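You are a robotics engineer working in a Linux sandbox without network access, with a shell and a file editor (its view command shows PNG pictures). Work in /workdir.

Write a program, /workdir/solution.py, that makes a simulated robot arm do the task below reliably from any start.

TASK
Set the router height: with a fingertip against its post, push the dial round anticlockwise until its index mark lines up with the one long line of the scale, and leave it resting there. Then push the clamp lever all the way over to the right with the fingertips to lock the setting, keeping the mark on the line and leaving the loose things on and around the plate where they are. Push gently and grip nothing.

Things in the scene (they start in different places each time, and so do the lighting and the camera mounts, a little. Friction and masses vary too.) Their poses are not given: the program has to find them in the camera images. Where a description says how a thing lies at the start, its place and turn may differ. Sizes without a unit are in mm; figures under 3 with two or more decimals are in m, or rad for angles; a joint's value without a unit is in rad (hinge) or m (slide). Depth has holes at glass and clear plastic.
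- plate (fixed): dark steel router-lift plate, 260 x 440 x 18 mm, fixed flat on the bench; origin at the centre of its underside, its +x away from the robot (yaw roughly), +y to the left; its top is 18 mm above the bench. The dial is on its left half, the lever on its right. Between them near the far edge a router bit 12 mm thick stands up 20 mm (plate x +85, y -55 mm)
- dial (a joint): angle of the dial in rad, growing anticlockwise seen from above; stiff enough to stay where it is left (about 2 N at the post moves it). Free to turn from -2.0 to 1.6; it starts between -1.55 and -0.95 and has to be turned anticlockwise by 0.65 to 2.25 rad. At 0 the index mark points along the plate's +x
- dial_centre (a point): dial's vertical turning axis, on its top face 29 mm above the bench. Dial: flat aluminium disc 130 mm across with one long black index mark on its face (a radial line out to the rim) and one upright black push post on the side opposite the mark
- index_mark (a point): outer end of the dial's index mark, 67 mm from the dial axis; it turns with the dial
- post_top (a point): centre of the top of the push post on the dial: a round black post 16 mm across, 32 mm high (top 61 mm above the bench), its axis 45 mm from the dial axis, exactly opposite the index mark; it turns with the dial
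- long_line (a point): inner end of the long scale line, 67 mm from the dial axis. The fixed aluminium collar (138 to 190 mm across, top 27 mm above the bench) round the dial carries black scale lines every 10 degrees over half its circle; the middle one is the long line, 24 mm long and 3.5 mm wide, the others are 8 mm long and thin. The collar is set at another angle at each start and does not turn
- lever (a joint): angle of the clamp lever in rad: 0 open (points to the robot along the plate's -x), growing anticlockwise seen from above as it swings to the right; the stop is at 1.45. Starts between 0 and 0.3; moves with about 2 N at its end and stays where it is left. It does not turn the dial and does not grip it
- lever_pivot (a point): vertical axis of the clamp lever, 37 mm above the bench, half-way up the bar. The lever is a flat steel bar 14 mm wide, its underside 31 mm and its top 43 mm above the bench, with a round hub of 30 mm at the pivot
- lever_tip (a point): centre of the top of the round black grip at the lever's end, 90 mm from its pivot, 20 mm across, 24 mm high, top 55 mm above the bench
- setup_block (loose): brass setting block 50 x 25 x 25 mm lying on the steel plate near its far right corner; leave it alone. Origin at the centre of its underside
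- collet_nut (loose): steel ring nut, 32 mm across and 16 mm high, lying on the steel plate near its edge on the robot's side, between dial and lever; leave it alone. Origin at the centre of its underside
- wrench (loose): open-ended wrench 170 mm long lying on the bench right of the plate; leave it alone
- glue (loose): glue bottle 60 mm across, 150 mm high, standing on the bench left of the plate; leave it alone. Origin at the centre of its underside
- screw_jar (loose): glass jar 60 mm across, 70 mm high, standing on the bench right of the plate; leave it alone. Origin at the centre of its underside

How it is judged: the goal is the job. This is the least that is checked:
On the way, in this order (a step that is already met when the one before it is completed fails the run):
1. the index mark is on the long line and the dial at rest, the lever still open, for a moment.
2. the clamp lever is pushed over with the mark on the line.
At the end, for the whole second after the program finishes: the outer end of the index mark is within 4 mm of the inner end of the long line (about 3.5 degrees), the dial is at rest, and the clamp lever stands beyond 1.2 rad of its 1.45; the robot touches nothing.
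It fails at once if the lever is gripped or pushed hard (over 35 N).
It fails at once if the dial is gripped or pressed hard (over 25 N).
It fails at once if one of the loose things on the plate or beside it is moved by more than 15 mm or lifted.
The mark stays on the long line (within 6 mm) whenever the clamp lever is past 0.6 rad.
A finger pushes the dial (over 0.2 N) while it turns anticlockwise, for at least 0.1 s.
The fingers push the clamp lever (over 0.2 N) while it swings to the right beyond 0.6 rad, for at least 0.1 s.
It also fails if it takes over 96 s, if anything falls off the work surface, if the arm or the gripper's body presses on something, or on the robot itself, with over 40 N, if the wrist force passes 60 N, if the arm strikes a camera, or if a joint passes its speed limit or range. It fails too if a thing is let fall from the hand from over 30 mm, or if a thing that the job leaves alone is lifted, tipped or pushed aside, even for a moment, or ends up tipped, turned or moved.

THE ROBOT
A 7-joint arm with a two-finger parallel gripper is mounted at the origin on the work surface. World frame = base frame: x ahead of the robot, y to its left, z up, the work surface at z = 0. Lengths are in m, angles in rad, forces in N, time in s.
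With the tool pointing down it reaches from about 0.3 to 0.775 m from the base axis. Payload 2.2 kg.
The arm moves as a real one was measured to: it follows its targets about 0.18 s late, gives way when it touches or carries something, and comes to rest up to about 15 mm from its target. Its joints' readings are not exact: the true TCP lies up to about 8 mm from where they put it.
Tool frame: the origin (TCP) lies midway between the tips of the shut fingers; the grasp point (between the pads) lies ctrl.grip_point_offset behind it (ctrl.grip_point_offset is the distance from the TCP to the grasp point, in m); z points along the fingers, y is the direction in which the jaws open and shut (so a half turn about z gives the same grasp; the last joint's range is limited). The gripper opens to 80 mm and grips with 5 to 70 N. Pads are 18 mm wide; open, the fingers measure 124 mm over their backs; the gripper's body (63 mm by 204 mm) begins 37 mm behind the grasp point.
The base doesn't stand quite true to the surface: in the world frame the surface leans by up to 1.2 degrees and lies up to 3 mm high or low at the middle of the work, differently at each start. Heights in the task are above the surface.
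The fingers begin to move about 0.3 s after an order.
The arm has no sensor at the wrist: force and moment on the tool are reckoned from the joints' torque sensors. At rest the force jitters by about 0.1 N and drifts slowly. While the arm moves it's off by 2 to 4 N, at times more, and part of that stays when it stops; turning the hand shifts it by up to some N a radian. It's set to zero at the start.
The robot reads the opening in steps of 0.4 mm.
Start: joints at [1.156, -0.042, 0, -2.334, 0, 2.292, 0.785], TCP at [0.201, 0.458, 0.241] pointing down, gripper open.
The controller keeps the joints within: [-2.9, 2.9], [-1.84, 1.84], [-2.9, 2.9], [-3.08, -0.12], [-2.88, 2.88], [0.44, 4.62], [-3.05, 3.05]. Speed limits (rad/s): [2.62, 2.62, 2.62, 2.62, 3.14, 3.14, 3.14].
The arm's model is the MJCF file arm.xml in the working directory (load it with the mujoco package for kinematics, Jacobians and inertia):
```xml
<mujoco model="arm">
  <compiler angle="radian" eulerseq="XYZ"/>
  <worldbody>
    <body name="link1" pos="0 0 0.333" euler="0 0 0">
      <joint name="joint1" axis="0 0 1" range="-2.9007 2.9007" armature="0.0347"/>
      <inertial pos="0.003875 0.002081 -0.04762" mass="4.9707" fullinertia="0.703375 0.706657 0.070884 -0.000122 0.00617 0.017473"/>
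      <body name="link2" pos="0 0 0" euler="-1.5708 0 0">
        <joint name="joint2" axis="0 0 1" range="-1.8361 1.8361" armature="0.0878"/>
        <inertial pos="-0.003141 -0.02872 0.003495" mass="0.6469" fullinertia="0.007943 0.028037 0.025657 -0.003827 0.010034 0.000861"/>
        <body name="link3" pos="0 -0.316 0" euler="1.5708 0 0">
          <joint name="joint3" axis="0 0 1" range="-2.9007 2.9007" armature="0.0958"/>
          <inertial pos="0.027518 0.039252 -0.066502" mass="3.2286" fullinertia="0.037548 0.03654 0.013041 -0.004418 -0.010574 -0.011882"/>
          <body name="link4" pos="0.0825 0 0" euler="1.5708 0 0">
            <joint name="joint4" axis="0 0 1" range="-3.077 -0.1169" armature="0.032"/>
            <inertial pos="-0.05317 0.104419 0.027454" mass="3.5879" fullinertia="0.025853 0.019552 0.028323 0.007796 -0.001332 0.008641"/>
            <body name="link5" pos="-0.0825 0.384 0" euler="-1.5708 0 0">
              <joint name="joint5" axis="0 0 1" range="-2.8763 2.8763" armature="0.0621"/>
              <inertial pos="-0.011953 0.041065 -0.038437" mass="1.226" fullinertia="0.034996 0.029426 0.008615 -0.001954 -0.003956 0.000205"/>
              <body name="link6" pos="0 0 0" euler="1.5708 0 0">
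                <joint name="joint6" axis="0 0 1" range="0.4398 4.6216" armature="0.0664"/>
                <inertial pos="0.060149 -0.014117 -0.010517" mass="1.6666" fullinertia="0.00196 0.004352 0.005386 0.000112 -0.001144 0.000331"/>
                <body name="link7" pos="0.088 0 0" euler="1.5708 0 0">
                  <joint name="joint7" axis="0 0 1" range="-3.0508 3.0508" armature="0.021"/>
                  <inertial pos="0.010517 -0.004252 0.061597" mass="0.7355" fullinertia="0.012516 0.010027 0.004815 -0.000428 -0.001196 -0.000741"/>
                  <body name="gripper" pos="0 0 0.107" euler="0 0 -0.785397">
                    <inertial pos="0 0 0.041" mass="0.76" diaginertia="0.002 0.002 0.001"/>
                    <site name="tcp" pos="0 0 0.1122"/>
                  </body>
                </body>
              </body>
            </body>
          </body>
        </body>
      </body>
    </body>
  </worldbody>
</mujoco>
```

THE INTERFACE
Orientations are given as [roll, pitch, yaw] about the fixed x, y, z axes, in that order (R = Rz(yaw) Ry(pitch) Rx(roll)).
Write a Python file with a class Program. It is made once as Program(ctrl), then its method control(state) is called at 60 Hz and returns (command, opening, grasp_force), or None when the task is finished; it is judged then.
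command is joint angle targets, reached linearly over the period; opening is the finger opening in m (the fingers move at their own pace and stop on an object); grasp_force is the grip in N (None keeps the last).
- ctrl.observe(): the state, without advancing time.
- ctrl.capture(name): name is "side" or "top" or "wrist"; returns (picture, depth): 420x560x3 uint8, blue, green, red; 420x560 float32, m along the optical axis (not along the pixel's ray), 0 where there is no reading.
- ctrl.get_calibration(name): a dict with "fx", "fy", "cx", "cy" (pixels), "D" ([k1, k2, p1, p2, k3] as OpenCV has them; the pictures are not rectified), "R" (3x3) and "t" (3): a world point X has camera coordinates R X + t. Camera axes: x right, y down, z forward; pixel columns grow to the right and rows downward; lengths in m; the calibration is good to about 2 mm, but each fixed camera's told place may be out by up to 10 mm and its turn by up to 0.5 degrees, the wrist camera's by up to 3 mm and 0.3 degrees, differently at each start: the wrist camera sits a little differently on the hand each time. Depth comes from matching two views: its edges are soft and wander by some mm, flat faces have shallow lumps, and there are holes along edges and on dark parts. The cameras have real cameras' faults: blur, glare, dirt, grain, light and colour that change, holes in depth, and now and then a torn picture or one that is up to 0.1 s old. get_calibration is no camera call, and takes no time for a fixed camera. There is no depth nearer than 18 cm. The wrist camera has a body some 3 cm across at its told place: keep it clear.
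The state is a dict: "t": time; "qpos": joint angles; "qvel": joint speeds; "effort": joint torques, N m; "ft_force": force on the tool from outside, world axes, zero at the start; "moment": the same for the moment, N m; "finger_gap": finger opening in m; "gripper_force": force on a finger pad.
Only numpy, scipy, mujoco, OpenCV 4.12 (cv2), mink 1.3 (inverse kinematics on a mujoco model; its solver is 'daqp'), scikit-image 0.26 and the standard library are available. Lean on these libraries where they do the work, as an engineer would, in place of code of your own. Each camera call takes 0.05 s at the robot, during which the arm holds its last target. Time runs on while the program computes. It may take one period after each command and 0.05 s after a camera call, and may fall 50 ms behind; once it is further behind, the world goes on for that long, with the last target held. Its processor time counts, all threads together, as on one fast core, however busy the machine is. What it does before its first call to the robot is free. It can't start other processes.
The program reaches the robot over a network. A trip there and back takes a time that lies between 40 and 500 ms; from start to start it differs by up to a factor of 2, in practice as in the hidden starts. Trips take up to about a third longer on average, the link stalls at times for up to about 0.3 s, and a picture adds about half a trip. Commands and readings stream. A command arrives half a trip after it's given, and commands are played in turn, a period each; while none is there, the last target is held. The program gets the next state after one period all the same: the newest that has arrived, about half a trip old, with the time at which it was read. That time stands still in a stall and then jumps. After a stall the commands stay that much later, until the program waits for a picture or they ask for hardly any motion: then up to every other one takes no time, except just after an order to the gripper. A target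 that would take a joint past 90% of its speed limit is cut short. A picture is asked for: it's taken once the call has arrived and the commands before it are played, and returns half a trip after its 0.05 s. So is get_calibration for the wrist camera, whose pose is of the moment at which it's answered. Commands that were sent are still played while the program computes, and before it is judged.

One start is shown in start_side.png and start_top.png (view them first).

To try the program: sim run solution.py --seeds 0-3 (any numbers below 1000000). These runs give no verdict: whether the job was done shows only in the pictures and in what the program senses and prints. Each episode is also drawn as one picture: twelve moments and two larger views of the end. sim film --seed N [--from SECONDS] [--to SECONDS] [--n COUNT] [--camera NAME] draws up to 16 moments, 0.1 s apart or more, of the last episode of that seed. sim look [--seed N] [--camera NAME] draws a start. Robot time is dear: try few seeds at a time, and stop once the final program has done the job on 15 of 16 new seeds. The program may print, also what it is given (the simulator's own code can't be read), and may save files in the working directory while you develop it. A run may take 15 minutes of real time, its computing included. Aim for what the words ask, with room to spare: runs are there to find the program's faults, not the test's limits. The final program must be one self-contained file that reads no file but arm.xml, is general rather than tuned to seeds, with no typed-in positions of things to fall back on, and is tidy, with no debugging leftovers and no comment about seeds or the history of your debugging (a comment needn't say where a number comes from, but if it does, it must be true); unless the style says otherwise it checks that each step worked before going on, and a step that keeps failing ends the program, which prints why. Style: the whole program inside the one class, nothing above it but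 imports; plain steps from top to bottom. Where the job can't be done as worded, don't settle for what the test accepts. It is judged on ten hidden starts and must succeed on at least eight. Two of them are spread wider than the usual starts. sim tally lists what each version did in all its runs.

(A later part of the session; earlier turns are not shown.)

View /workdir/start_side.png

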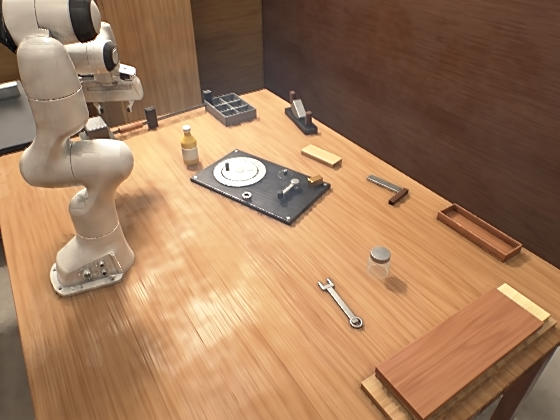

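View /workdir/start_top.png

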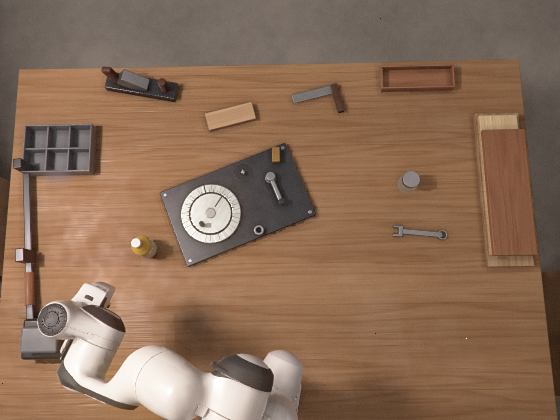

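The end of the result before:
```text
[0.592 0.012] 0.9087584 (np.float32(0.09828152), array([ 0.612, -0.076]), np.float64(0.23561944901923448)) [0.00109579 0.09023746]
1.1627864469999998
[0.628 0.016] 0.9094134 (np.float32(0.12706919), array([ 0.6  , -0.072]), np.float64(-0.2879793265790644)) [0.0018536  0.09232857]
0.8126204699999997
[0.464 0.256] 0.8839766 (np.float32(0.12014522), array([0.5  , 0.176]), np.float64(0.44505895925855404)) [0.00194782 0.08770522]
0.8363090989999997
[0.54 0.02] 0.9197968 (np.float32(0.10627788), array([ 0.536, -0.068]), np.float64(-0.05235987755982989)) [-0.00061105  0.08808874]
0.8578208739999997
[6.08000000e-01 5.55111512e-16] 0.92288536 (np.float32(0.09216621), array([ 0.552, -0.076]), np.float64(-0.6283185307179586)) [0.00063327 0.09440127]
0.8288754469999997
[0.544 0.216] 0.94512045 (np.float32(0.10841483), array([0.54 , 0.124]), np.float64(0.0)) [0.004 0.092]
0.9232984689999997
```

```bash
cd /workdir; sim run ex.py --seeds 0-2; python -c "
import glob,pickle,cv2,numpy as np
rows=[]
for f in sorted(glob.glob('d/e_*')):
  log,pics=pickle.load(open(f,'rb')); rows.append(np.hstack([p[1][0] for p in pics[1:5]]))
cv2.imwrite('m.png',np.vstack(rows))"
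```

View /workdir/m.png

```text
seed 0: ran (24.34 s, 0.5 s of it while the program computed)
  peaks (forces smoothed over 0.04 s; joint_speed as a share of its limit): {'wrist_N': 0.76, 'joint_speed': 0.37}
  printed:
    [0.54 0.02] 0.9197968 (np.float32(0.10627788), array([ 0.536, -0.068]), np.float64(-0.05235987755982989)) [-0.00061105  0.08808874]
seed 1: ran (24.13 s, 0.62 s of it while the program computed)
  peaks (forces smoothed over 0.04 s; joint_speed as a share of its limit): {'wrist_N': 0.6, 'joint_speed': 0.23}
  printed:
    [0.464 0.256] 0.8839766 (np.float32(0.12014522), array([0.5  , 0.176]), np.float64(0.44505895925855404)) [0.00194782 0.08770522]
seed 2: ran (24.51 s, 0.57 s of it while the program computed)
  peaks (forces smoothed over 0.04 s; joint_speed as a share of its limit): {'wrist_N': 0.79, 'joint_speed': 0.36}
  printed:
    [0.628 0.016] 0.9094134 (np.float32(0.12706919), array([ 0.6  , -0.072]), np.float64(-0.2879793265790644)) [0.0018536  0.09232857]
seed 0 drawn, picture: /workdir/pics/film_9_0.png
seed 1 drawn, picture: /workdir/pics/film_9_1.png
seed 2 drawn, picture: /workdir/pics/film_9_2.png
3 run
```

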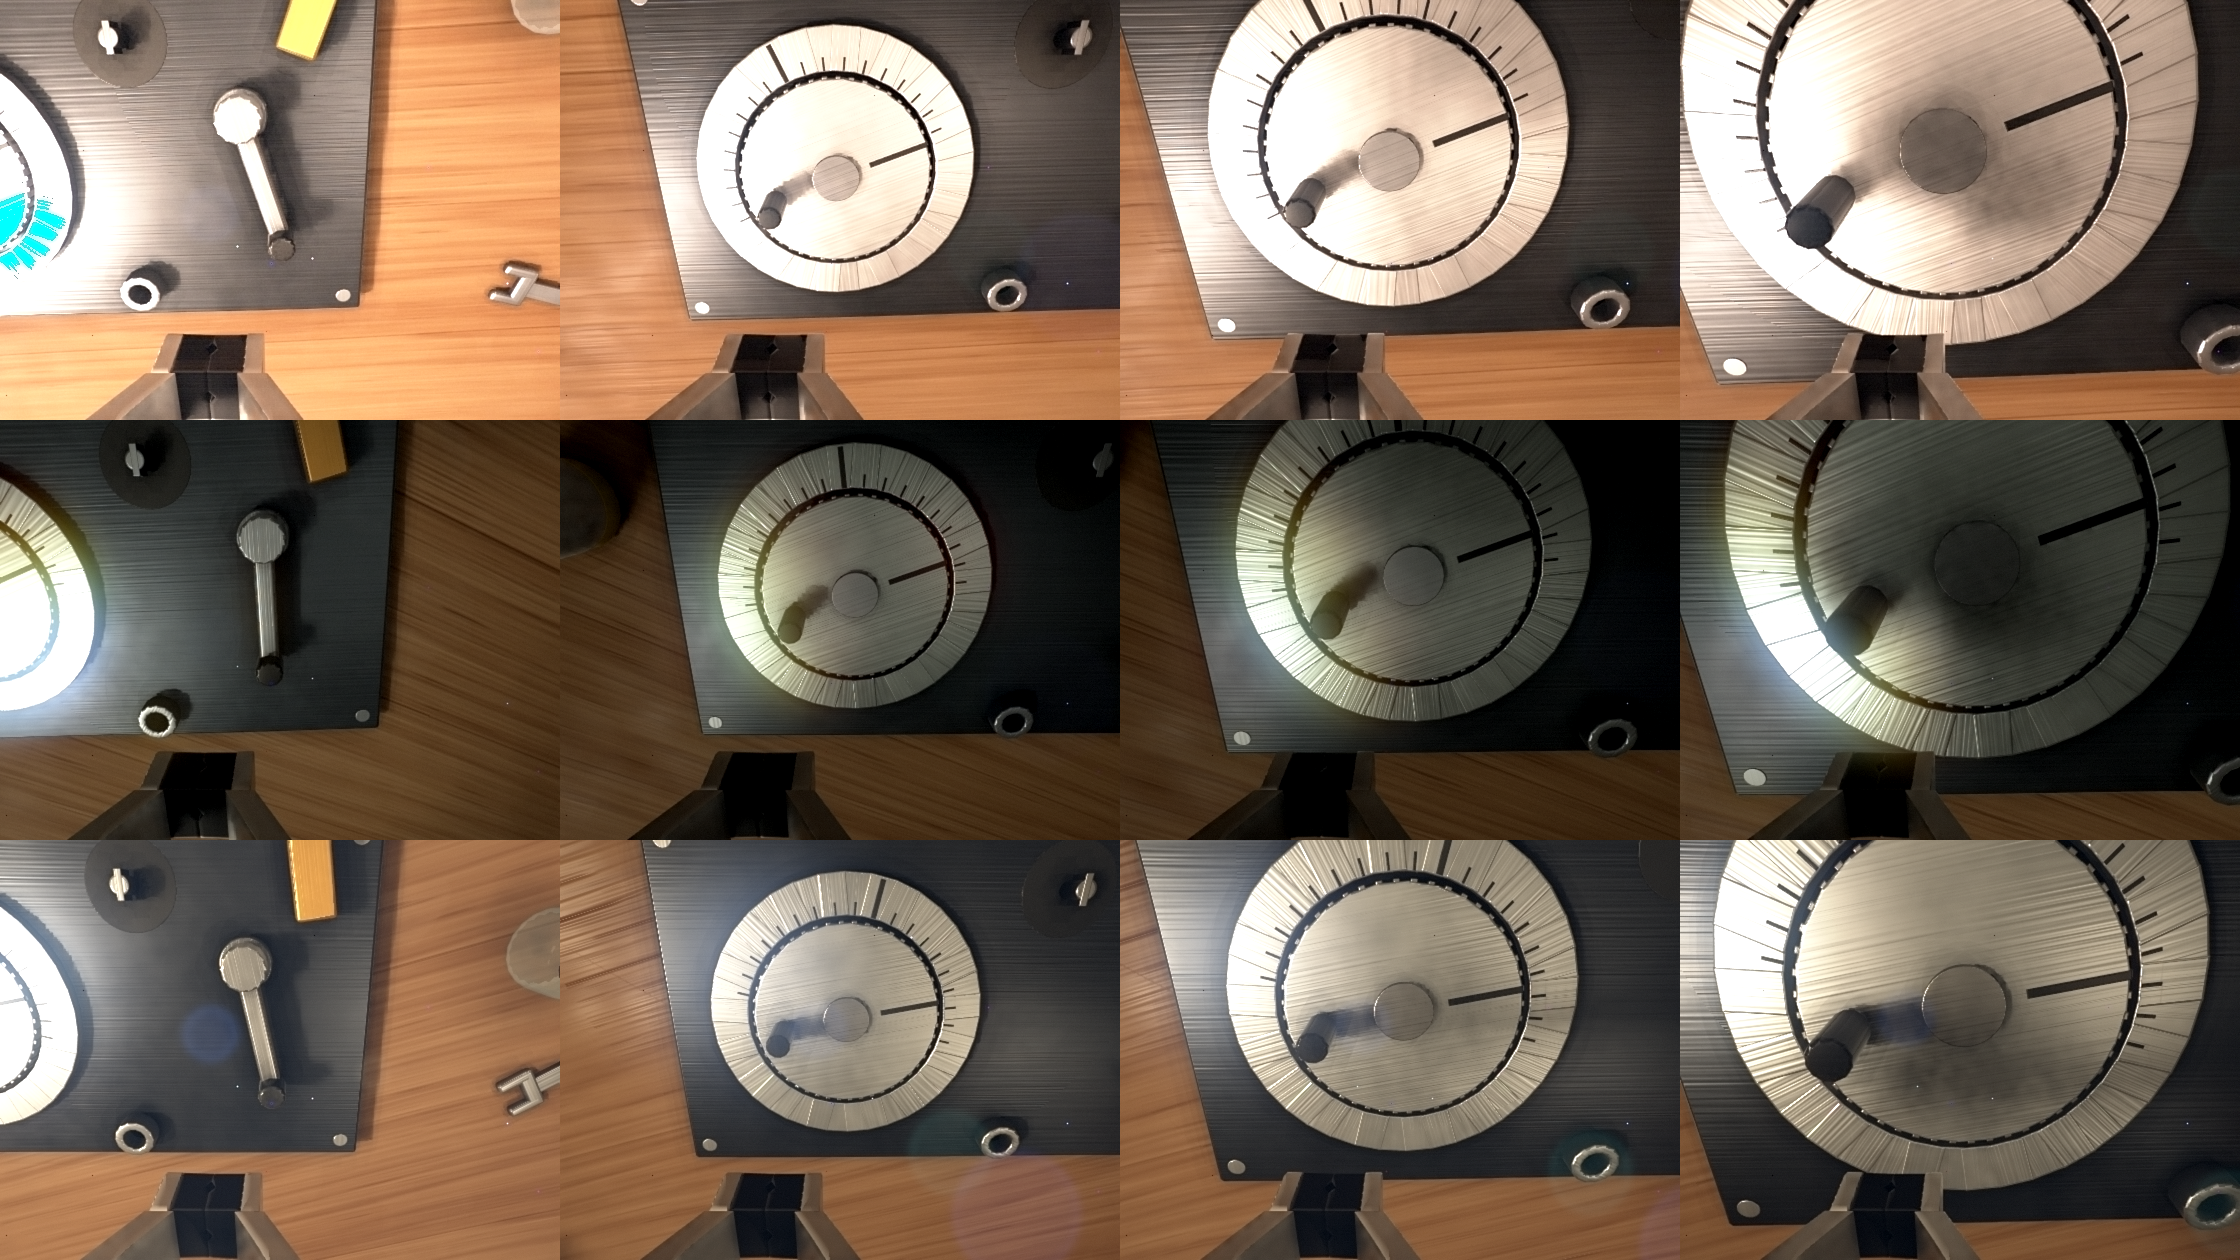

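```bash
cd /workdir; python -c "import matplotlib" ; cat > b.py <<'E'
import glob,pickle,cv2,numpy as np,ex
np.set_printoptions(precision=1,suppress=True,linewidth=170)
P=ex.Program(1)
for f in sorted(glob.glob('d/e_*')):
  log,pics=pickle.load(open(f,'rb'))
  print(f)
  for i in range(0,len(log),27):
    st,q,pose=log[i]
    m=P.fk(st['qpos']); R=P.data.site_xmat[0].reshape(3,3)
    print(i,'%.2f'%st['t'],pose*1000,(m-pose)*1000,R[:2,2]*1000,(st['qpos']-q)*1000,st['ft_force'])
  for tag,(im,dep,c),st in pics[1:4]:
    v,u=np.nonzero(dep>0);K=np.array([[c['fx'],0,c['cx']],[0,c['fy'],c['cy']],[0,0,1]])
    n=cv2.undistortPoints(np.c_[u,v].astype('f8')[:,None],K,c['D'])[:,0]
    X=(np.c_[n,np.ones(len(n))]*dep[v,u,None]-c['t'])@c['R']
    h=np.full(dep.shape,-1.);h[v,u]=X[:,2]
    globals().setdefault('ims',[]).append(cv2.applyColorMap(np.clip((h+.01)*3500,0,255).astype('u1'),cv2.COLORMAP_JET))
cv2.imwrite('m.png',np.vstack([np.hstack(ims[i:i+3]) for i in (0,3,6)]))
E
python b.py
```

View /workdir/m.png

View /workdir/pics/film_9_1.png

```text
d/e_1799222218240956151.pkl
0 0.00 [ 201.3  457.1  239.5 1156. ] [0. 0. 0. 0.] [-1.5 -3.3] [-0.1  1.7  0.1  3.   0.  -4.9 -0. ] [0. 0. 0.]
27 1.03 [ 221.4  416.3  237.1 1081.8] [-20.   38.3   0.   71.9] [-3.8 -8.4] [ 72.   76.7  -0.3  92.1   0.  -24.7  -0.2] [-0.1  1.2  1.1]
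54 1.48 [272.7 312.1 230.9 892.4] [-37.3  90.7  -3.8 149.6] [-15.2 -25.6] [191.4 175.2  -2.1 183.3   0.  -37.9  39.8] [-0.6  2.1 -0.7]
81 1.93 [341.7 171.9 222.5 637.6] [-47.1 112.6   0.4 179.2] [-22.9 -20.7] [305.3 101.   -3.8 104.9   0.  -34.8 122.4] [ 1.4  1.6 -1.4]
108 2.38 [415.   23.  213.7 367.2] [-51.1 109.    3.4 182.8] [-18.9  -5.3] [296.6 -86.2  -4.7 -68.6   0.  -37.2 109.5] [ 0.7  0.6 -2.1]
135 2.83 [ 479.  -107.   206.   130.8] [-59.   93.6   8.5 153.6] [4.8 0.9] [ 192.2 -217.8   -4.7 -223.6    0.    10.5   33.9] [ 1.4 -0.7 -0.1]
162 3.28 [ 520.4 -191.   201.   -21.7] [-38.9  60.6   4.   90.7] [10.3 -2.9] [  92.  -157.5   -4.7 -201.3   -0.    54.6   -3.3] [ 1.8 -1.3  0.4]
189 3.73 [ 528.7 -207.8  200.   -52.4] [-11.2  10.2  -3.   21.1] [11.3 -5.2] [ 14.5 -37.   -4.7 -65.1   0.   40.6 -11.2] [ 1.3 -1.9 -1.1]
216 4.18 [ 528.7 -207.8  200.   -52.4] [-5.   2.7 -4.3 12.7] [ 9.  -4.5] [  6.1 -11.9  -4.7 -32.6  -0.   30.7 -11.1] [ 0.9 -1.7 -0.8]
243 4.92 [ 528.7 -207.3  200.   -52.4] [-5.   2.2 -4.3 12.6] [ 9.  -4.5] [  5.3 -11.4  -4.7 -31.9   0.   30.4 -11.9] [ 1.2 -1.6 -0.6]
270 5.37 [ 530.6 -168.5  200.   -52.4] [ -6.1 -33.9  -4.4  14.5] [ 8.1 -4.1] [-56.   17.7  -4.6   9.6   0.   17.2 -74.9] [ 1.3 -3.6 -0.7]
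297 5.82 [534.5 -91.7 200.  -52.4] [  2.8 -58.1  -7.9  16.7] [-1.2 -0.2] [ -99.1   53.9   -2.9   52.2    0.     0.7 -118.5] [ 2.3 -3.7 -0.9]
324 6.28 [538.5 -11.7 200.  -52.4] [  2.8 -52.6  -7.5  17.7] [-10.   1.] [ -95.2   34.    -1.2   27.     0.    -3.  -114.1] [ 2.9 -3.8 -1.3]
351 6.72 [540.9  36.8 200.  -52.4] [  1.8 -28.   -7.2  18.2] [-11.1  -0.3] [-50.7  18.7  -1.    7.    0.    0.5 -69.9] [ 2.4 -2.9 -0.7]
378 7.17 [541.   40.  200.  -52.4] [ 0.3 -0.5 -7.2 18.4] [-11.1  -1. ] [ -0.   17.7  -0.9   5.7  -0.    0.8 -19.3] [ 1.6 -2.8 -0.8]
405 7.62 [541.   40.  200.  -52.4] [ 0.3 -0.5 -7.2 18.2] [-11.1  -0.9] [  0.   17.6  -1.    5.6   0.    0.9 -19.2] [ 1.8 -3.2 -1. ]
432 8.37 [539.8  40.  197.  -52.4] [ 1.5 -0.6 -4.2 18.3] [-11.1  -1. ] [ -0.2  15.7  -1.   12.1  -0.   -7.5 -19.5] [ 2.  -3.  -0.8]
459 8.82 [530.9  40.5 175.5 -52.4] [ 7.9 -1.2 14.6 18. ] [-15.8  -1.3] [ -2.4  -0.6  -0.9  49.2   0.  -65.6 -21.3] [ 2.6 -2.   0.1]
486 9.27 [520.2  41.1 150.  -52.4] [ 7.4 -2.6 20.8 17.1] [-13.2  -1.1] [ -5.  -19.6  -0.9  44.    0.  -76.8 -23.1] [ 2.5 -2.5  1.7]
513 9.72 [516.1  41.3 140.  -52.4] [ 1.3 -2.7  5.8 16.7] [-14.1  -1.2] [ -4.4  -5.2  -1.   16.4   0.  -35.8 -22.1] [ 2.6 -3.7  0.5]
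540 10.16 [516.1  41.3 140.  -52.4] [-1.7 -2.6 -0.9 16.8] [-14.7  -1.3] [ -3.7   2.5  -0.9   5.    0.  -17.3 -21.4] [ 2.8 -3.9  1.5]
567 10.60 [516.1  41.3 140.  -52.4] [-1.6 -2.5 -0.9 16.8] [-14.6  -1.3] [ -3.7   2.4  -0.9   5.   -0.  -17.2 -21.4] [ 3.  -3.9  1.7]
594 11.38 [512.5  41.5 130.2 -52.4] [ 1.8 -2.8  8.6 16.7] [-13.9  -1.2] [ -4.6 -11.1  -0.9  17.9   0.  -43.  -22.3] [ 2.6 -4.1  1.4]
621 11.82 [503.9  41.9 106.5 -52.4] [ 4.4 -2.9 16.6 16.7] [-12.7  -1.2] [ -5.3 -26.5  -1.   24.6   0.  -63.8 -23. ] [ 3.5 -3.2  1.2]
648 12.26 [496.9  42.3  87.3 -52.4] [ 3.1 -2.8 12.  16.7] [-13.4  -1.3] [ -5.1 -21.2  -0.9  17.7   0.  -52.4 -22.7] [ 3.2 -2.6  0.4]
675 12.72 [496.1  42.3  85.  -52.4] [-1.2 -2.6 -0.4 16.7] [-14.6  -1.4] [ -4.    1.3  -0.9   5.9   0.  -19.2 -21.6] [ 3.2 -2.1  0.4]
702 13.18 [496.1  42.3  85.  -52.4] [-1.2 -2.6 -0.7 16.7] [-14.4  -1.4] [ -3.9   2.1  -0.9   5.9  -0.  -18.3 -21.5] [ 3.4 -2.1  0.7]
729 14.08 [496.   40.7  85.  -52.4] [-1.1 -1.  -0.7 16.6] [-14.4  -1.4] [ -0.7   2.5  -1.    6.6   0.  -18.6 -18.3] [ 3.4 -2.2  0.8]
756 14.53 [496.   39.3  85.  -52.4] [-1.   0.4 -0.7 16.7] [-14.3  -1.4] [  2.    2.9  -1.    7.2   0.  -18.8 -15.6] [ 3.6 -2.2  0.9]
783 14.98 [495.9  37.7  85.  -52.4] [-1.   2.  -0.7 16.6] [-14.3  -1.4] [  5.2   3.3  -0.9   8.    0.  -19.1 -12.3] [ 3.3 -2.1  0.7]
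810 15.43 [495.8  36.3  85.  -52.4] [-1.   2.9 -0.8 15.7] [-14.5  -1.6] [  7.9   3.7  -1.8   8.2   0.  -19.1  -9.6] [ 3.4 -2.1  0.6]
837 15.85 [495.7  34.7  85.  -52.4] [-1.   4.3 -0.8 15.3] [-14.5  -1.7] [ 10.9   4.1  -2.    8.7  -0.  -19.3  -6.4] [ 3.2 -1.9  0.5]
864 16.32 [495.6  33.3  85.  -52.4] [-0.9  3.  -1.  10.1] [-14.6  -1.6] [  8.5   4.4  -2.    8.5   0.  -18.9  -3.6] [ 2.6 -1.5  0.1]
891 16.78 [495.6  31.7  85.  -52.4] [-0.8  4.3 -1.   9.5] [-14.6  -1.6] [ 11.1   4.8  -2.    9.2   0.  -19.1  -0.4] [ 2.6 -1.4  0. ]
918 17.23 [495.5  30.3  85.  -52.4] [-0.9  3.4 -1.2  4.7] [-14.8  -1.6] [  9.1   5.1  -2.    8.9   0.  -18.7   2.4] [ 2.5 -1.5  0.1]
945 17.68 [495.4  28.7  85.  -52.4] [-0.8  4.7 -1.2  4.1] [-14.7  -1.6] [ 11.8   5.5  -2.    9.5   0.  -18.9   5.7] [ 2.6 -1.5 -0.4]
972 18.12 [495.3  27.3  85.  -52.4] [-0.8  3.7 -1.4 -0.7] [-14.9  -1.5] [  9.7   5.8  -2.    9.4   0.  -18.5   8.4] [ 3.  -1.2 -0.1]
999 18.57 [495.2  25.7  85.  -52.4] [-0.7  5.  -1.4 -1.3] [-14.9  -1.5] [ 12.3   6.1  -2.    9.9   0.  -18.7  11.7] [ 2.9 -1.3 -0. ]
1026 19.00 [495.2  24.4  85.  -52.4] [-0.7  4.2 -1.6 -5.6] [-15.   -1.4] [ 10.8   6.4  -2.    9.8  -0.  -18.4  14.4] [ 3.1 -2.  -0.3]
1053 19.47 [495.2  24.1  85.  -52.4] [-0.7  3.9 -1.6 -6.8] [-15.   -1.4] [ 10.1   6.5  -2.    9.8   0.  -18.4  14.9] [ 3.2 -1.7 -0.3]
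1080 19.93 [495.   21.   85.  -52.4] [-0.5  6.6 -1.6 -7.6] [-15.   -1.4] [ 15.6   7.1  -2.   10.7   0.  -18.6  21.2] [ 3.5 -1.6 -0.3]
1107 20.37 [494.7  15.3  85.  -52.4] [ -0.3   8.6  -1.8 -14.9] [-15.2  -1.3] [ 19.7   8.1  -2.   11.6  -0.  -18.7  32.7] [ 3.2 -1.8 -0.1]
1134 20.82 [494.3   8.2  85.  -52.4] [ -0.1   9.5  -2.1 -18.3] [-15.3  -1.1] [ 21.4   9.2  -2.   12.2  -0.  -18.4  37.7] [ 3.6 -1.7 -0.2]
1161 21.25 [494.    1.2  85.  -52.4] [  0.1   9.7  -2.4 -18.4] [-15.5  -0.9] [ 21.9  10.1  -2.   12.7   0.  -18.1  38.4] [ 3.2 -1.4 -0.2]
1188 21.73 [493.7  -4.4  85.  -52.4] [  0.2   8.1  -2.6 -18.4] [-15.6  -0.7] [ 18.7  10.6  -2.   12.7   0.  -17.6  35.2] [ 3.2 -0.7 -0.8]
1215 22.15 [493.5  -7.4  85.  -52.4] [  0.2   6.5  -2.8 -18.4] [-15.7  -0.5] [ 15.4  10.9  -2.   12.5   0.  -17.3  31.9] [ 2.9 -0.5 -0.5]
1242 22.62 [493.5  -7.6  85.  -52.4] [  0.1   4.9  -2.8 -18.4] [-15.6  -0.5] [ 12.1  10.9  -2.   12.4   0.  -17.2  28.5] [ 3.3 -0.6 -0.5]
d/e_1799222219274606502.pkl
0 0.00 [ 201.3  457.1  239.5 1156. ] [0. 0. 0. 0.] [-1.5 -3.3] [-0.1  1.7  0.1  3.   0.  -4.9 -0. ] [0. 0. 0.]
27 1.19 [ 223.3  432.1  237.  1112.4] [-20.7  21.9   0.   38.6] [-3.8 -8.4] [ 57.4  34.6  -0.2  43.6   0.  -18.2  18.6] [-1.   1.3  0.9]
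54 1.63 [ 279.6  368.2  230.9 1000.9] [-37.3  49.6  -3.8  58.9] [-12.7 -21.7] [125.2  76.6  -1.4  83.8  -0.  -32.3  65. ] [-0.3  2.   0.5]
81 2.08 [355.3 282.3 222.5 851. ] [-48.5  62.6  -0.8  84. ] [-16.1 -17.7] [175.2  34.9  -2.9  43.2   0.  -32.2  88.3] [-1.1  1.7 -0.5]
108 2.53 [435.6 191.1 213.7 691.9] [-52.7  59.9   3.6  87.2] [-13.3  -8.2] [170.8 -49.4  -4.  -42.6   0.  -22.4  79.5] [-1.9  2.  -0.5]
135 2.99 [505.9 111.4 206.  552.8] [-54.4  45.9   4.8  68.5] [-4.8 -1.4] [ 122.7 -113.7   -4.3 -127.5    0.1    8.8   49.8] [-2.5  0.9  0. ]
162 3.43 [551.2  60.  201.  463.1] [-36.9  29.6   1.5  35.2] [2.5 0.1] [  68.5  -88.3   -4.3 -117.     0.    31.3   29. ] [-2.4  1.5  0.5]
189 3.88 [560.3  49.6 200.  445.1] [ -9.4   4.   -3.7 -13.5] [11.1  0.4] [ 13.1 -21.8  -4.3 -45.2   0.   34.5  22.4] [-2.   1.9 -0.9]
216 4.34 [560.3  49.6 200.  445.1] [ -5.6   2.1  -4.2 -17.5] [10.3  0.2] [  9.1 -11.4  -4.3 -31.6   0.   30.5  22.4] [-2.8  1.8 -1. ]
243 5.01 [560.1  50.1 200.  445.1] [ -5.4   1.7  -4.2 -17.5] [10.3  0.2] [  8.4 -11.   -4.3 -31.    0.   30.3  21.6] [-3.  2. -1.]
270 5.46 [543.6  85.2 200.  445.1] [ 10.3 -29.3  -4.3  -9.9] [8.9 0.2] [-50.8  20.3  -3.9  13.3   0.   16.  -44.7] [-1.9 -0.7 -0.4]
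297 5.91 [511.1 154.8 200.  445.1] [ 28.  -45.1  -8.7  16.1] [-3.9 -1.3] [ -90.5   58.6   -2.7   56.     0.    -1.5 -109.3] [-1.2 -0.8 -0.1]
324 6.37 [477.3 227.2 200.  445.1] [ 24.6 -39.6  -7.5  17.6] [-11.6  -4.5] [ -85.3   37.1   -1.2   31.1    0.    -6.6 -104.1] [-1.9 -1.1 -0.7]
351 6.81 [456.7 271.1 200.  445.1] [ 13.4 -20.2  -7.2  18. ] [-12.4  -6.7] [-44.4  23.2  -1.   13.3   0.   -4.2 -63.4] [ 0.2 -0.1  0.4]
378 7.26 [455.4 274.1 200.  445.1] [ 1.6  0.1 -7.2 18. ] [-12.   -7.3] [ -0.3  22.3  -1.   12.2   0.   -3.9 -19.4] [ 0.2 -1.3  0.2]
405 7.71 [455.4 274.1 200.  445.1] [ 1.6  0.1 -7.2 18. ] [-12.   -7.3] [ -0.3  22.4  -1.   12.2   0.   -3.9 -19.4] [-0.1 -0.8  0.3]
432 8.37 [454.3 273.5 197.  445.1] [ 2.8  0.7 -4.2 18. ] [-11.9  -7.3] [ -0.6  20.3  -1.   18.6   0.  -12.3 -19.6] [-0.2 -1.   0.6]
459 8.82 [446.2 269.7 175.5 445.1] [ 7.5  2.6 12.2 17.8] [-13.7  -8.4] [ -2.2   3.1  -1.   47.3   0.  -60.3 -21.1] [-0.3  0.4  1.9]
486 9.27 [436.6 265.1 150.  445.1] [ 6.   0.4 15.6 17.1] [-11.2  -6.9] [ -4.2 -14.9  -1.   34.9   0.  -63.  -22.3] [-0.6  0.5  1.5]
513 9.72 [432.8 263.3 140.  445.1] [ 1.6 -2.5  2.5 16.5] [-12.2  -7.5] [ -4.7  -0.8  -1.   12.    0.  -27.1 -22.3] [-0.4  0.6  2.1]
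540 10.18 [432.8 263.3 140.  445.1] [ 0.2 -3.1 -1.  16.5] [-12.5  -7.7] [ -4.4   3.5  -1.    6.2   0.  -17.4 -21.9] [-1.3  0.6  2. ]
567 10.62 [432.8 263.3 140.  445.1] [ 0.2 -3.1 -1.  16.5] [-12.4  -7.7] [ -4.3   3.5  -1.    6.2  -0.  -17.3 -21.8] [-1.2  0.5  2. ]
594 11.30 [429.6 261.7 130.2 445.1] [ 3.2 -1.6  8.5 16.5] [-11.9  -7.3] [ -5.  -10.6  -1.   19.    0.  -43.5 -22.5] [-1.1  0.4  1.9]
621 11.75 [421.8 258.  106.5 445.1] [ 5.5 -0.6 16.1 16.4] [-10.8  -6.7] [ -5.7 -25.9  -1.   24.9   0.  -63.5 -23.1] [-0.6  0.4  1.2]
648 12.20 [415.5 255.   87.3 445.1] [ 4.  -1.3 10.6 16.4] [-11.3  -7.1] [ -5.4 -18.8  -1.   17.1   0.  -49.2 -22.8] [-0.5 -0.3  1. ]
675 12.65 [414.8 254.7  85.  445.1] [ 0.6 -2.9 -0.6 16.4] [-12.3  -7.8] [ -4.6   2.6  -1.    7.1   0.  -19.1 -22. ] [-1.1  0.2  2.6]
702 13.11 [414.8 254.7  85.  445.1] [ 0.6 -2.9 -0.8 16.4] [-12.2  -7.7] [ -4.6   3.   -1.    7.1   0.  -18.5 -22. ] [-1.3  0.2  2.7]
729 13.92 [415.5 253.2  85.  445.1] [-0.1 -1.5 -0.8 16.3] [-12.2  -7.7] [ -1.3   3.3  -1.    7.7   0.  -18.7 -18.7] [-1.3  0.3  2.7]
756 14.35 [416.1 252.   85.  445.1] [-0.7 -0.2 -0.8 16.4] [-12.2  -7.7] [  1.5   3.6  -1.    8.1   0.  -18.9 -15.9] [-1.2  0.1  2.7]
783 14.82 [416.8 250.5  85.  445.1] [-1.4  1.3 -0.8 16.4] [-12.2  -7.7] [  4.9   3.9  -1.    8.7   0.  -19.1 -12.5] [-1.3 -0.1  2.5]
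810 15.27 [417.4 249.3  85.  445.1] [-1.7  2.  -0.8 15.4] [-12.1  -7.9] [  7.5   4.2  -1.9   9.1   0.  -19.3  -9.8] [-1.6  0.3  2.4]
837 15.70 [418.1 247.8  85.  445.1] [-2.4  3.4 -0.8 15.1] [-12.1  -7.9] [ 10.7   4.5  -2.    9.5   0.  -19.5  -6.4] [-1.4  0.   2.1]
864 16.17 [418.6 246.6  85.  445.1] [-1.7  2.1 -0.9  9.5] [-12.2  -7.9] [  7.9   4.7  -2.    9.4   0.  -19.2  -3.6] [-2.2  0.4  1.8]
891 16.61 [419.4 245.1  85.  445.1] [-2.4  3.5 -0.9  9.1] [-12.2  -7.9] [ 10.8   5.   -2.    9.8  -0.  -19.3  -0.2] [-2.6  0.5  1.7]
918 17.07 [419.9 243.8  85.  445.1] [-1.8  2.5 -1.1  4. ] [-12.3  -7.9] [  8.5   5.2  -2.    9.7   0.  -19.    2.6] [-2.8  0.5  1.3]
945 17.52 [420.6 242.4  85.  445.1] [-2.5  3.8 -1.1  3.6] [-12.4  -7.9] [ 11.5   5.5  -2.   10.1   0.  -19.2   5.9] [-2.7  0.7  1.4]
972 17.97 [421.2 241.1  85.  445.1] [-2.1  3.  -1.2 -1.1] [-12.5  -7.9] [  9.6   5.7  -2.    9.9   0.  -19.    8.7] [-2.8  1.3  1.4]
999 18.42 [421.9 239.7  85.  445.1] [-2.5  4.1 -1.2 -1.9] [-12.4  -7.8] [ 12.1   5.9  -2.   10.4   0.  -19.1  12.1] [-3.2  1.2  1.4]
1026 18.87 [422.5 238.4  85.  445.1] [-2.   3.1 -1.3 -7.1] [-12.6  -7.8] [  9.7   6.2  -2.   10.2   0.  -18.8  14.9] [-2.5  0.8  1.2]
1053 19.32 [422.6 238.2  85.  445.1] [-2.   3.1 -1.3 -7.4] [-12.6  -7.8] [  9.9   6.2  -2.   10.2   0.  -18.8  15.4] [-2.5  0.7  1.2]
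1080 19.77 [424.  235.4  85.  445.1] [-3.1  5.4 -1.3 -8.7] [-12.6  -7.8] [ 15.    6.6  -2.   10.8   0.  -18.9  21.8] [-2.9  0.6  0.8]
1107 20.21 [426.4 230.2  85.  445.1] [ -3.8   7.   -1.5 -16.7] [-12.7  -7.8] [ 18.8   7.3  -2.   11.3   0.  -18.9  33.5] [-2.9  0.5  0.8]
1134 20.66 [429.5 223.9  85.  445.1] [ -4.1   7.8  -1.7 -18.5] [-12.9  -7.6] [ 20.4   7.8  -2.   11.6   0.1 -18.7  36.9] [-2.4 -0.2  0.6]
1161 21.12 [432.5 217.5  85.  445.1] [ -3.8   7.6  -1.8 -18.5] [-13.1  -7.5] [ 19.8   8.2  -2.   11.6   0.  -18.4  36.3] [-2.4 -0.3  0.5]
1188 21.56 [434.9 212.4  85.  445.1] [ -3.4   7.   -1.9 -18.5] [-13.2  -7.3] [ 18.2   8.4  -2.   11.6  -0.  -18.3  34.8] [-2.   0.3  0.7]
1215 22.01 [436.2 209.7  85.  445.1] [ -2.5   5.3  -1.9 -18.6] [-13.3  -7.2] [ 14.4   8.5  -2.   11.5   0.  -18.1  31. ] [-2.1  0.4  0.4]
1242 22.47 [436.3 209.5  85.  445.1] [ -1.9   3.9  -1.9 -18.6] [-13.3  -7.1] [ 11.2   8.5  -2.   11.5   0.  -18.2  27.8] [-2.3  0.5  0.7]
d/e_1799222220156132719.pkl
0 0.00 [ 201.3  457.1  239.5 1156.1] [0. 0. 0. 0.] [-1.4 -3.3] [-0.1  1.7  0.1  3.  -0.  -4.9  0. ] [0. 0. 0.]
27 1.25 [ 223.3  416.4  237.1 1067.4] [-20.8  36.9  -0.7  83.2] [ -4.5 -10. ] [ 72.5  73.8  -0.4  87.2   0.  -24.3 -11.2] [-1.   1.6  1.6]
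54 1.70 [279.6 312.4 230.9 841.1] [-35.2  81.1  -4.  174. ] [-16.  -25.1] [177.4 151.3  -3.2 157.5   0.  -36.    0.2] [-1.8  0.7 -0. ]
81 2.16 [355.3 172.5 222.5 536.6] [-44.2  96.2  -0.3 187.6] [-22.7 -18.1] [264.8  65.9  -4.8  70.6   0.  -33.7  72.6] [-0.9  0.3  0. ]
108 2.61 [435.6  24.1 213.7 213.4] [-53.   95.7   4.5 196. ] [-12.8  -2.5] [ 252.8 -109.5   -5.2  -95.1    0.   -27.3   51.8] [-0.6  0.2 -0.1]
135 3.06 [ 505.8 -105.7  206.   -69.1] [-58.5  83.8   8.2 165.9] [4.  0.6] [ 162.  -205.2   -5.3 -225.     0.    23.8   -9.2] [-1.8 -0.7  0. ]
162 3.51 [ 551.1 -189.4  201.  -251.4] [-37.5  50.9   2.2 127.4] [15.8 -4.9] [  73.1 -143.7   -5.5 -200.    -0.    72.9  -59.7] [-0.9 -1.4  0.4]
189 3.96 [ 560.2 -206.2  200.  -288. ] [-10.2   6.7  -3.5  32.4] [10.  -5.1] [ 10.3 -31.   -5.5 -59.1   0.   39.3 -27.4] [-1.8 -0.4  1.1]
216 4.39 [ 560.2 -206.2  200.  -288. ] [-5.2  2.1 -4.5 19.3] [ 8.2 -4.6] [  6.  -12.   -5.5 -33.5   0.   30.8 -18.7] [-1.3 -0.5  1.3]
243 5.23 [ 560.4 -205.8  200.  -288. ] [-5.3  1.7 -4.4 19.1] [ 8.2 -4.6] [  5.1 -12.   -5.5 -33.3   0.   30.6 -19.2] [-1.  -0.4  1.5]
270 5.68 [ 571.9 -167.9  200.  -288. ] [-15.3 -31.9  -4.4  16.2] [ 8.2 -4.3] [-54.   -9.5  -4.9 -29.6   0.   29.3 -75. ] [-1.1 -3.   1.5]
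297 6.13 [ 594.6  -93.1  200.  -288. ] [-20.5 -49.2  -4.3  17.1] [ 8.8 -2.9] [ -85.1  -25.1   -2.5  -52.5    0.    36.6 -104.7] [-1.3 -2.2  0.3]
324 6.58 [ 618.4  -15.2  200.  -288. ] [-21.7 -46.7  -3.   18. ] [10.1 -1.4] [-77.5 -50.3  -1.3 -87.6  -0.   47.5 -96.7] [-1.8 -2.8 -0.5]
351 7.02 [ 632.7   32.   200.  -288. ] [-15.8 -26.   -3.4  18.7] [ 9.4 -0.3] [-39.6 -45.   -1.2 -81.6  -0.   46.1 -59.4] [-1.3 -2.4  0.7]
378 7.48 [ 633.7   35.2  200.  -288. ] [-6.2 -0.2 -4.4 18.9] [8.4 0.1] [  1.3 -14.8  -1.2 -37.7   0.   31.3 -18.6] [-2.7 -1.2  0.2]
405 7.92 [ 633.7   35.2  200.  -288. ] [-5.7 -0.2 -4.3 18.8] [8.4 0. ] [  1.3 -13.7  -1.1 -35.6   0.   30.3 -18.6] [-3.  -1.2  0.2]
432 8.64 [ 632.5   35.5  197.  -288. ] [-4.5 -0.6 -1.3 18.9] [8.3 0.1] [  0.7 -14.6  -1.2 -28.6   0.   22.2 -19.3] [-2.6 -1.6  0.1]
459 9.08 [ 623.9   38.1  175.5 -288. ] [ 2.7 -3.2 14.3 18.1] [-1.1 -0.5] [ -4.2 -14.2  -1.2  19.6   0.  -34.9 -23.3] [-1.2 -0.3  1.3]
486 9.53 [ 613.7   41.1  150.  -288. ] [ 5.7 -4.1 15.2 17.3] [-14.   -1.3] [ -6.   -5.4  -1.2  41.1   0.  -60.6 -24.4] [-1.4 -2.1  1.7]
513 9.99 [ 609.7   42.3  140.  -288. ] [ 1.1 -2.8  4.4 17.3] [-15.1  -1.5] [ -3.4   0.7  -1.2  18.8  -0.  -33.2 -21.9] [-0.9 -1.4  1.2]
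540 10.43 [ 609.7   42.3  140.  -288. ] [-1.7 -2.1 -1.5 17.3] [-15.1  -1.5] [ -2.1   4.1  -1.1   5.9   0.  -17.1 -20.5] [-0.5 -1.6  0.9]
567 10.89 [ 609.7   42.3  140.  -288. ] [-1.7 -2.1 -1.5 17.3] [-15.   -1.5] [ -2.1   4.1  -1.2   5.9   0.  -16.9 -20.5] [-0.5 -1.7  0.8]
594 11.58 [ 606.3   43.3  130.2 -288. ] [ 1.5 -3.1  7.9 17.3] [-14.6  -1.4] [ -4.   -5.4  -1.1  19.9   0.  -40.1 -22.4] [-0.4 -1.7  0.4]
621 12.05 [ 598.    45.7  106.5 -288. ] [ 4.1 -3.8 15.1 17.2] [-13.8  -1.5] [ -5.6 -15.3  -1.2  27.6   0.  -56.7 -23.9] [ 0.4 -1.8  1.4]
648 12.50 [ 591.3   47.7   87.3 -288. ] [ 2.4 -3.2  9.5 17.3] [-14.3  -1.6] [ -4.5 -10.2  -1.1  19.2   0.  -43.7 -22.8] [ 0.3 -1.9  0.7]
675 12.93 [ 590.5   48.    85.  -288. ] [-1.4 -2.2 -1.4 17.3] [-15.1  -1.7] [ -2.2   4.2  -1.1   7.1  -0.  -18.1 -20.6] [-0.8 -2.3  1.3]
702 13.39 [ 590.5   48.    85.  -288. ] [-1.4 -2.2 -1.6 17.3] [-14.8  -1.7] [ -2.2   4.4  -1.2   6.9  -0.  -17.4 -20.5] [-0.6 -1.9  1.5]
729 14.29 [ 590.1   46.4   85.  -288. ] [-0.9 -0.6 -1.6 17.3] [-14.9  -1.7] [  0.4   5.8  -1.1   9.2  -0.  -18.4 -18. ] [-0.6 -2.1  1.2]
756 14.72 [ 589.7   45.1   85.  -288. ] [-0.8  0.7 -1.9 17.3] [-14.9  -1.7] [  2.5   6.9  -1.2  10.1  -0.  -18.2 -15.8] [-0.4 -2.   1.4]
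783 15.18 [ 589.2   43.5   85.  -288. ] [-0.4  2.3 -2.  17.3] [-15.   -1.7] [  5.1   8.2  -1.1  12.2   0.  -19.  -13.2] [-0.3 -1.8  1.1]
810 15.64 [ 588.8   42.2   85.  -288. ] [-0.6  2.6 -2.6 16. ] [-15.1  -2.4] [  7.2   9.2  -2.5  11.8  -0.  -17.8 -11. ] [-0.6 -1.2  1.4]
837 16.07 [ 588.4   40.6   85.  -288. ] [-0.2  4.  -2.7 15.8] [-15.1  -2.4] [  9.8  10.5  -2.7  13.8   0.  -18.6  -8.5] [-0.6 -1.   1.4]
864 16.54 [ 588.    39.3   85.  -288. ] [-0.2  2.7 -3.3 11.4] [-15.3  -2.4] [  7.6  11.6  -2.8  13.5   0.  -17.4  -6.3] [-0.5 -0.6  0.7]
891 16.98 [ 587.5   37.8   85.  -288. ] [ 0.2  4.  -3.3 10.9] [-15.3  -2.4] [  9.9  12.8  -2.9  15.6   0.  -18.3  -3.7] [-0.6 -0.2  0.6]
918 17.43 [ 587.1   36.5   85.  -288. ] [ 0.2  3.6 -3.8  8. ] [-15.4  -2.4] [  9.1  13.8  -2.8  15.7   0.  -17.4  -1.5] [-0.7 -0.3  0.3]
945 17.89 [ 586.7   34.9   85.  -288. ] [ 0.6  4.3 -4.   6.6] [-15.5  -2.4] [ 10.3  15.   -2.9  17.3  -0.  -17.9   1.1] [-0.6  0.1 -0. ]
972 18.34 [ 586.3   33.6   85.  -288. ] [ 0.5  3.2 -4.6  2.7] [-15.6  -2.3] [  8.5  16.1  -2.9  17.    0.  -16.7   3.3] [-0.3  0.4  0.4]
999 18.78 [ 585.8   32.    85.  -288. ] [ 0.9  4.5 -4.7  2.1] [-15.7  -2.3] [ 10.6  17.3  -2.9  19.   -0.  -17.5   5.9] [-0.5  0.5  0.7]
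1026 19.23 [ 585.4   30.7   85.  -288. ] [ 0.9  3.5 -5.3 -1.7] [-15.9  -2.3] [  9.   18.3  -2.9  18.7   0.  -16.4   8.1] [-0.6  0.7  0.4]
1053 19.68 [ 585.4   30.5   85.  -288. ] [ 0.9  3.4 -5.3 -2.3] [-15.8  -2.3] [  8.8  18.5  -2.9  18.8   0.  -16.3   8.5] [-0.7  0.9  0.5]
1080 20.13 [ 584.5   27.5   85.  -288. ] [ 1.6  5.9 -5.5 -3.1] [-15.9  -2.2] [ 13.1  20.8  -2.8  22.3   0.  -17.5  13.6] [-0.8  1.   0.2]
1107 20.59 [ 582.8   22.    85.  -288. ] [ 2.6  7.7 -6.4 -9.4] [-16.2  -2.2] [ 16.   24.9  -2.9  26.5   0.  -17.9  22.8] [-0.7  0.5  0.1]
1134 21.03 [ 580.8   15.2   85.  -288. ] [  3.6   8.8  -7.6 -18.2] [-16.5  -2. ] [ 18.1  29.7  -2.9  30.6   0.  -17.5  33.6] [-0.6  1.2 -0.4]
1161 21.48 [ 578.8    8.5   85.  -288. ] [  4.    8.6  -8.3 -19.1] [-16.8  -1.8] [ 17.8  31.9  -2.8  32.1   0.  -17.1  34.4] [-0.7  1.1 -0.4]
1188 21.94 [ 577.2    3.1   85.  -288. ] [  3.6   7.5  -8.1 -19.2] [-16.8  -1.6] [ 16.   30.7  -2.9  30.3   0.  -16.5  32.6] [-0.3  0.3 -0.3]
1215 22.38 [ 576.4    0.2   85.  -288. ] [  3.1   5.8  -8.1 -19.2] [-16.9  -1.5] [ 13.1  29.3  -2.9  27.9   0.  -15.5  29.7] [ 0.2  0.4 -0.1]
1242 22.84 [ 576.3    0.    85.  -288. ] [  2.5   4.3  -8.1 -19.1] [-16.8  -1.4] [ 10.5  27.9  -2.8  25.6  -0.  -14.5  27. ] [-0.3 -0.3 -0.5]
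Traceback (most recent call last):
  File "<string>", line 1, in <module>
    import matplotlib
ModuleNotFoundError: No module named 'matplotlib'
```

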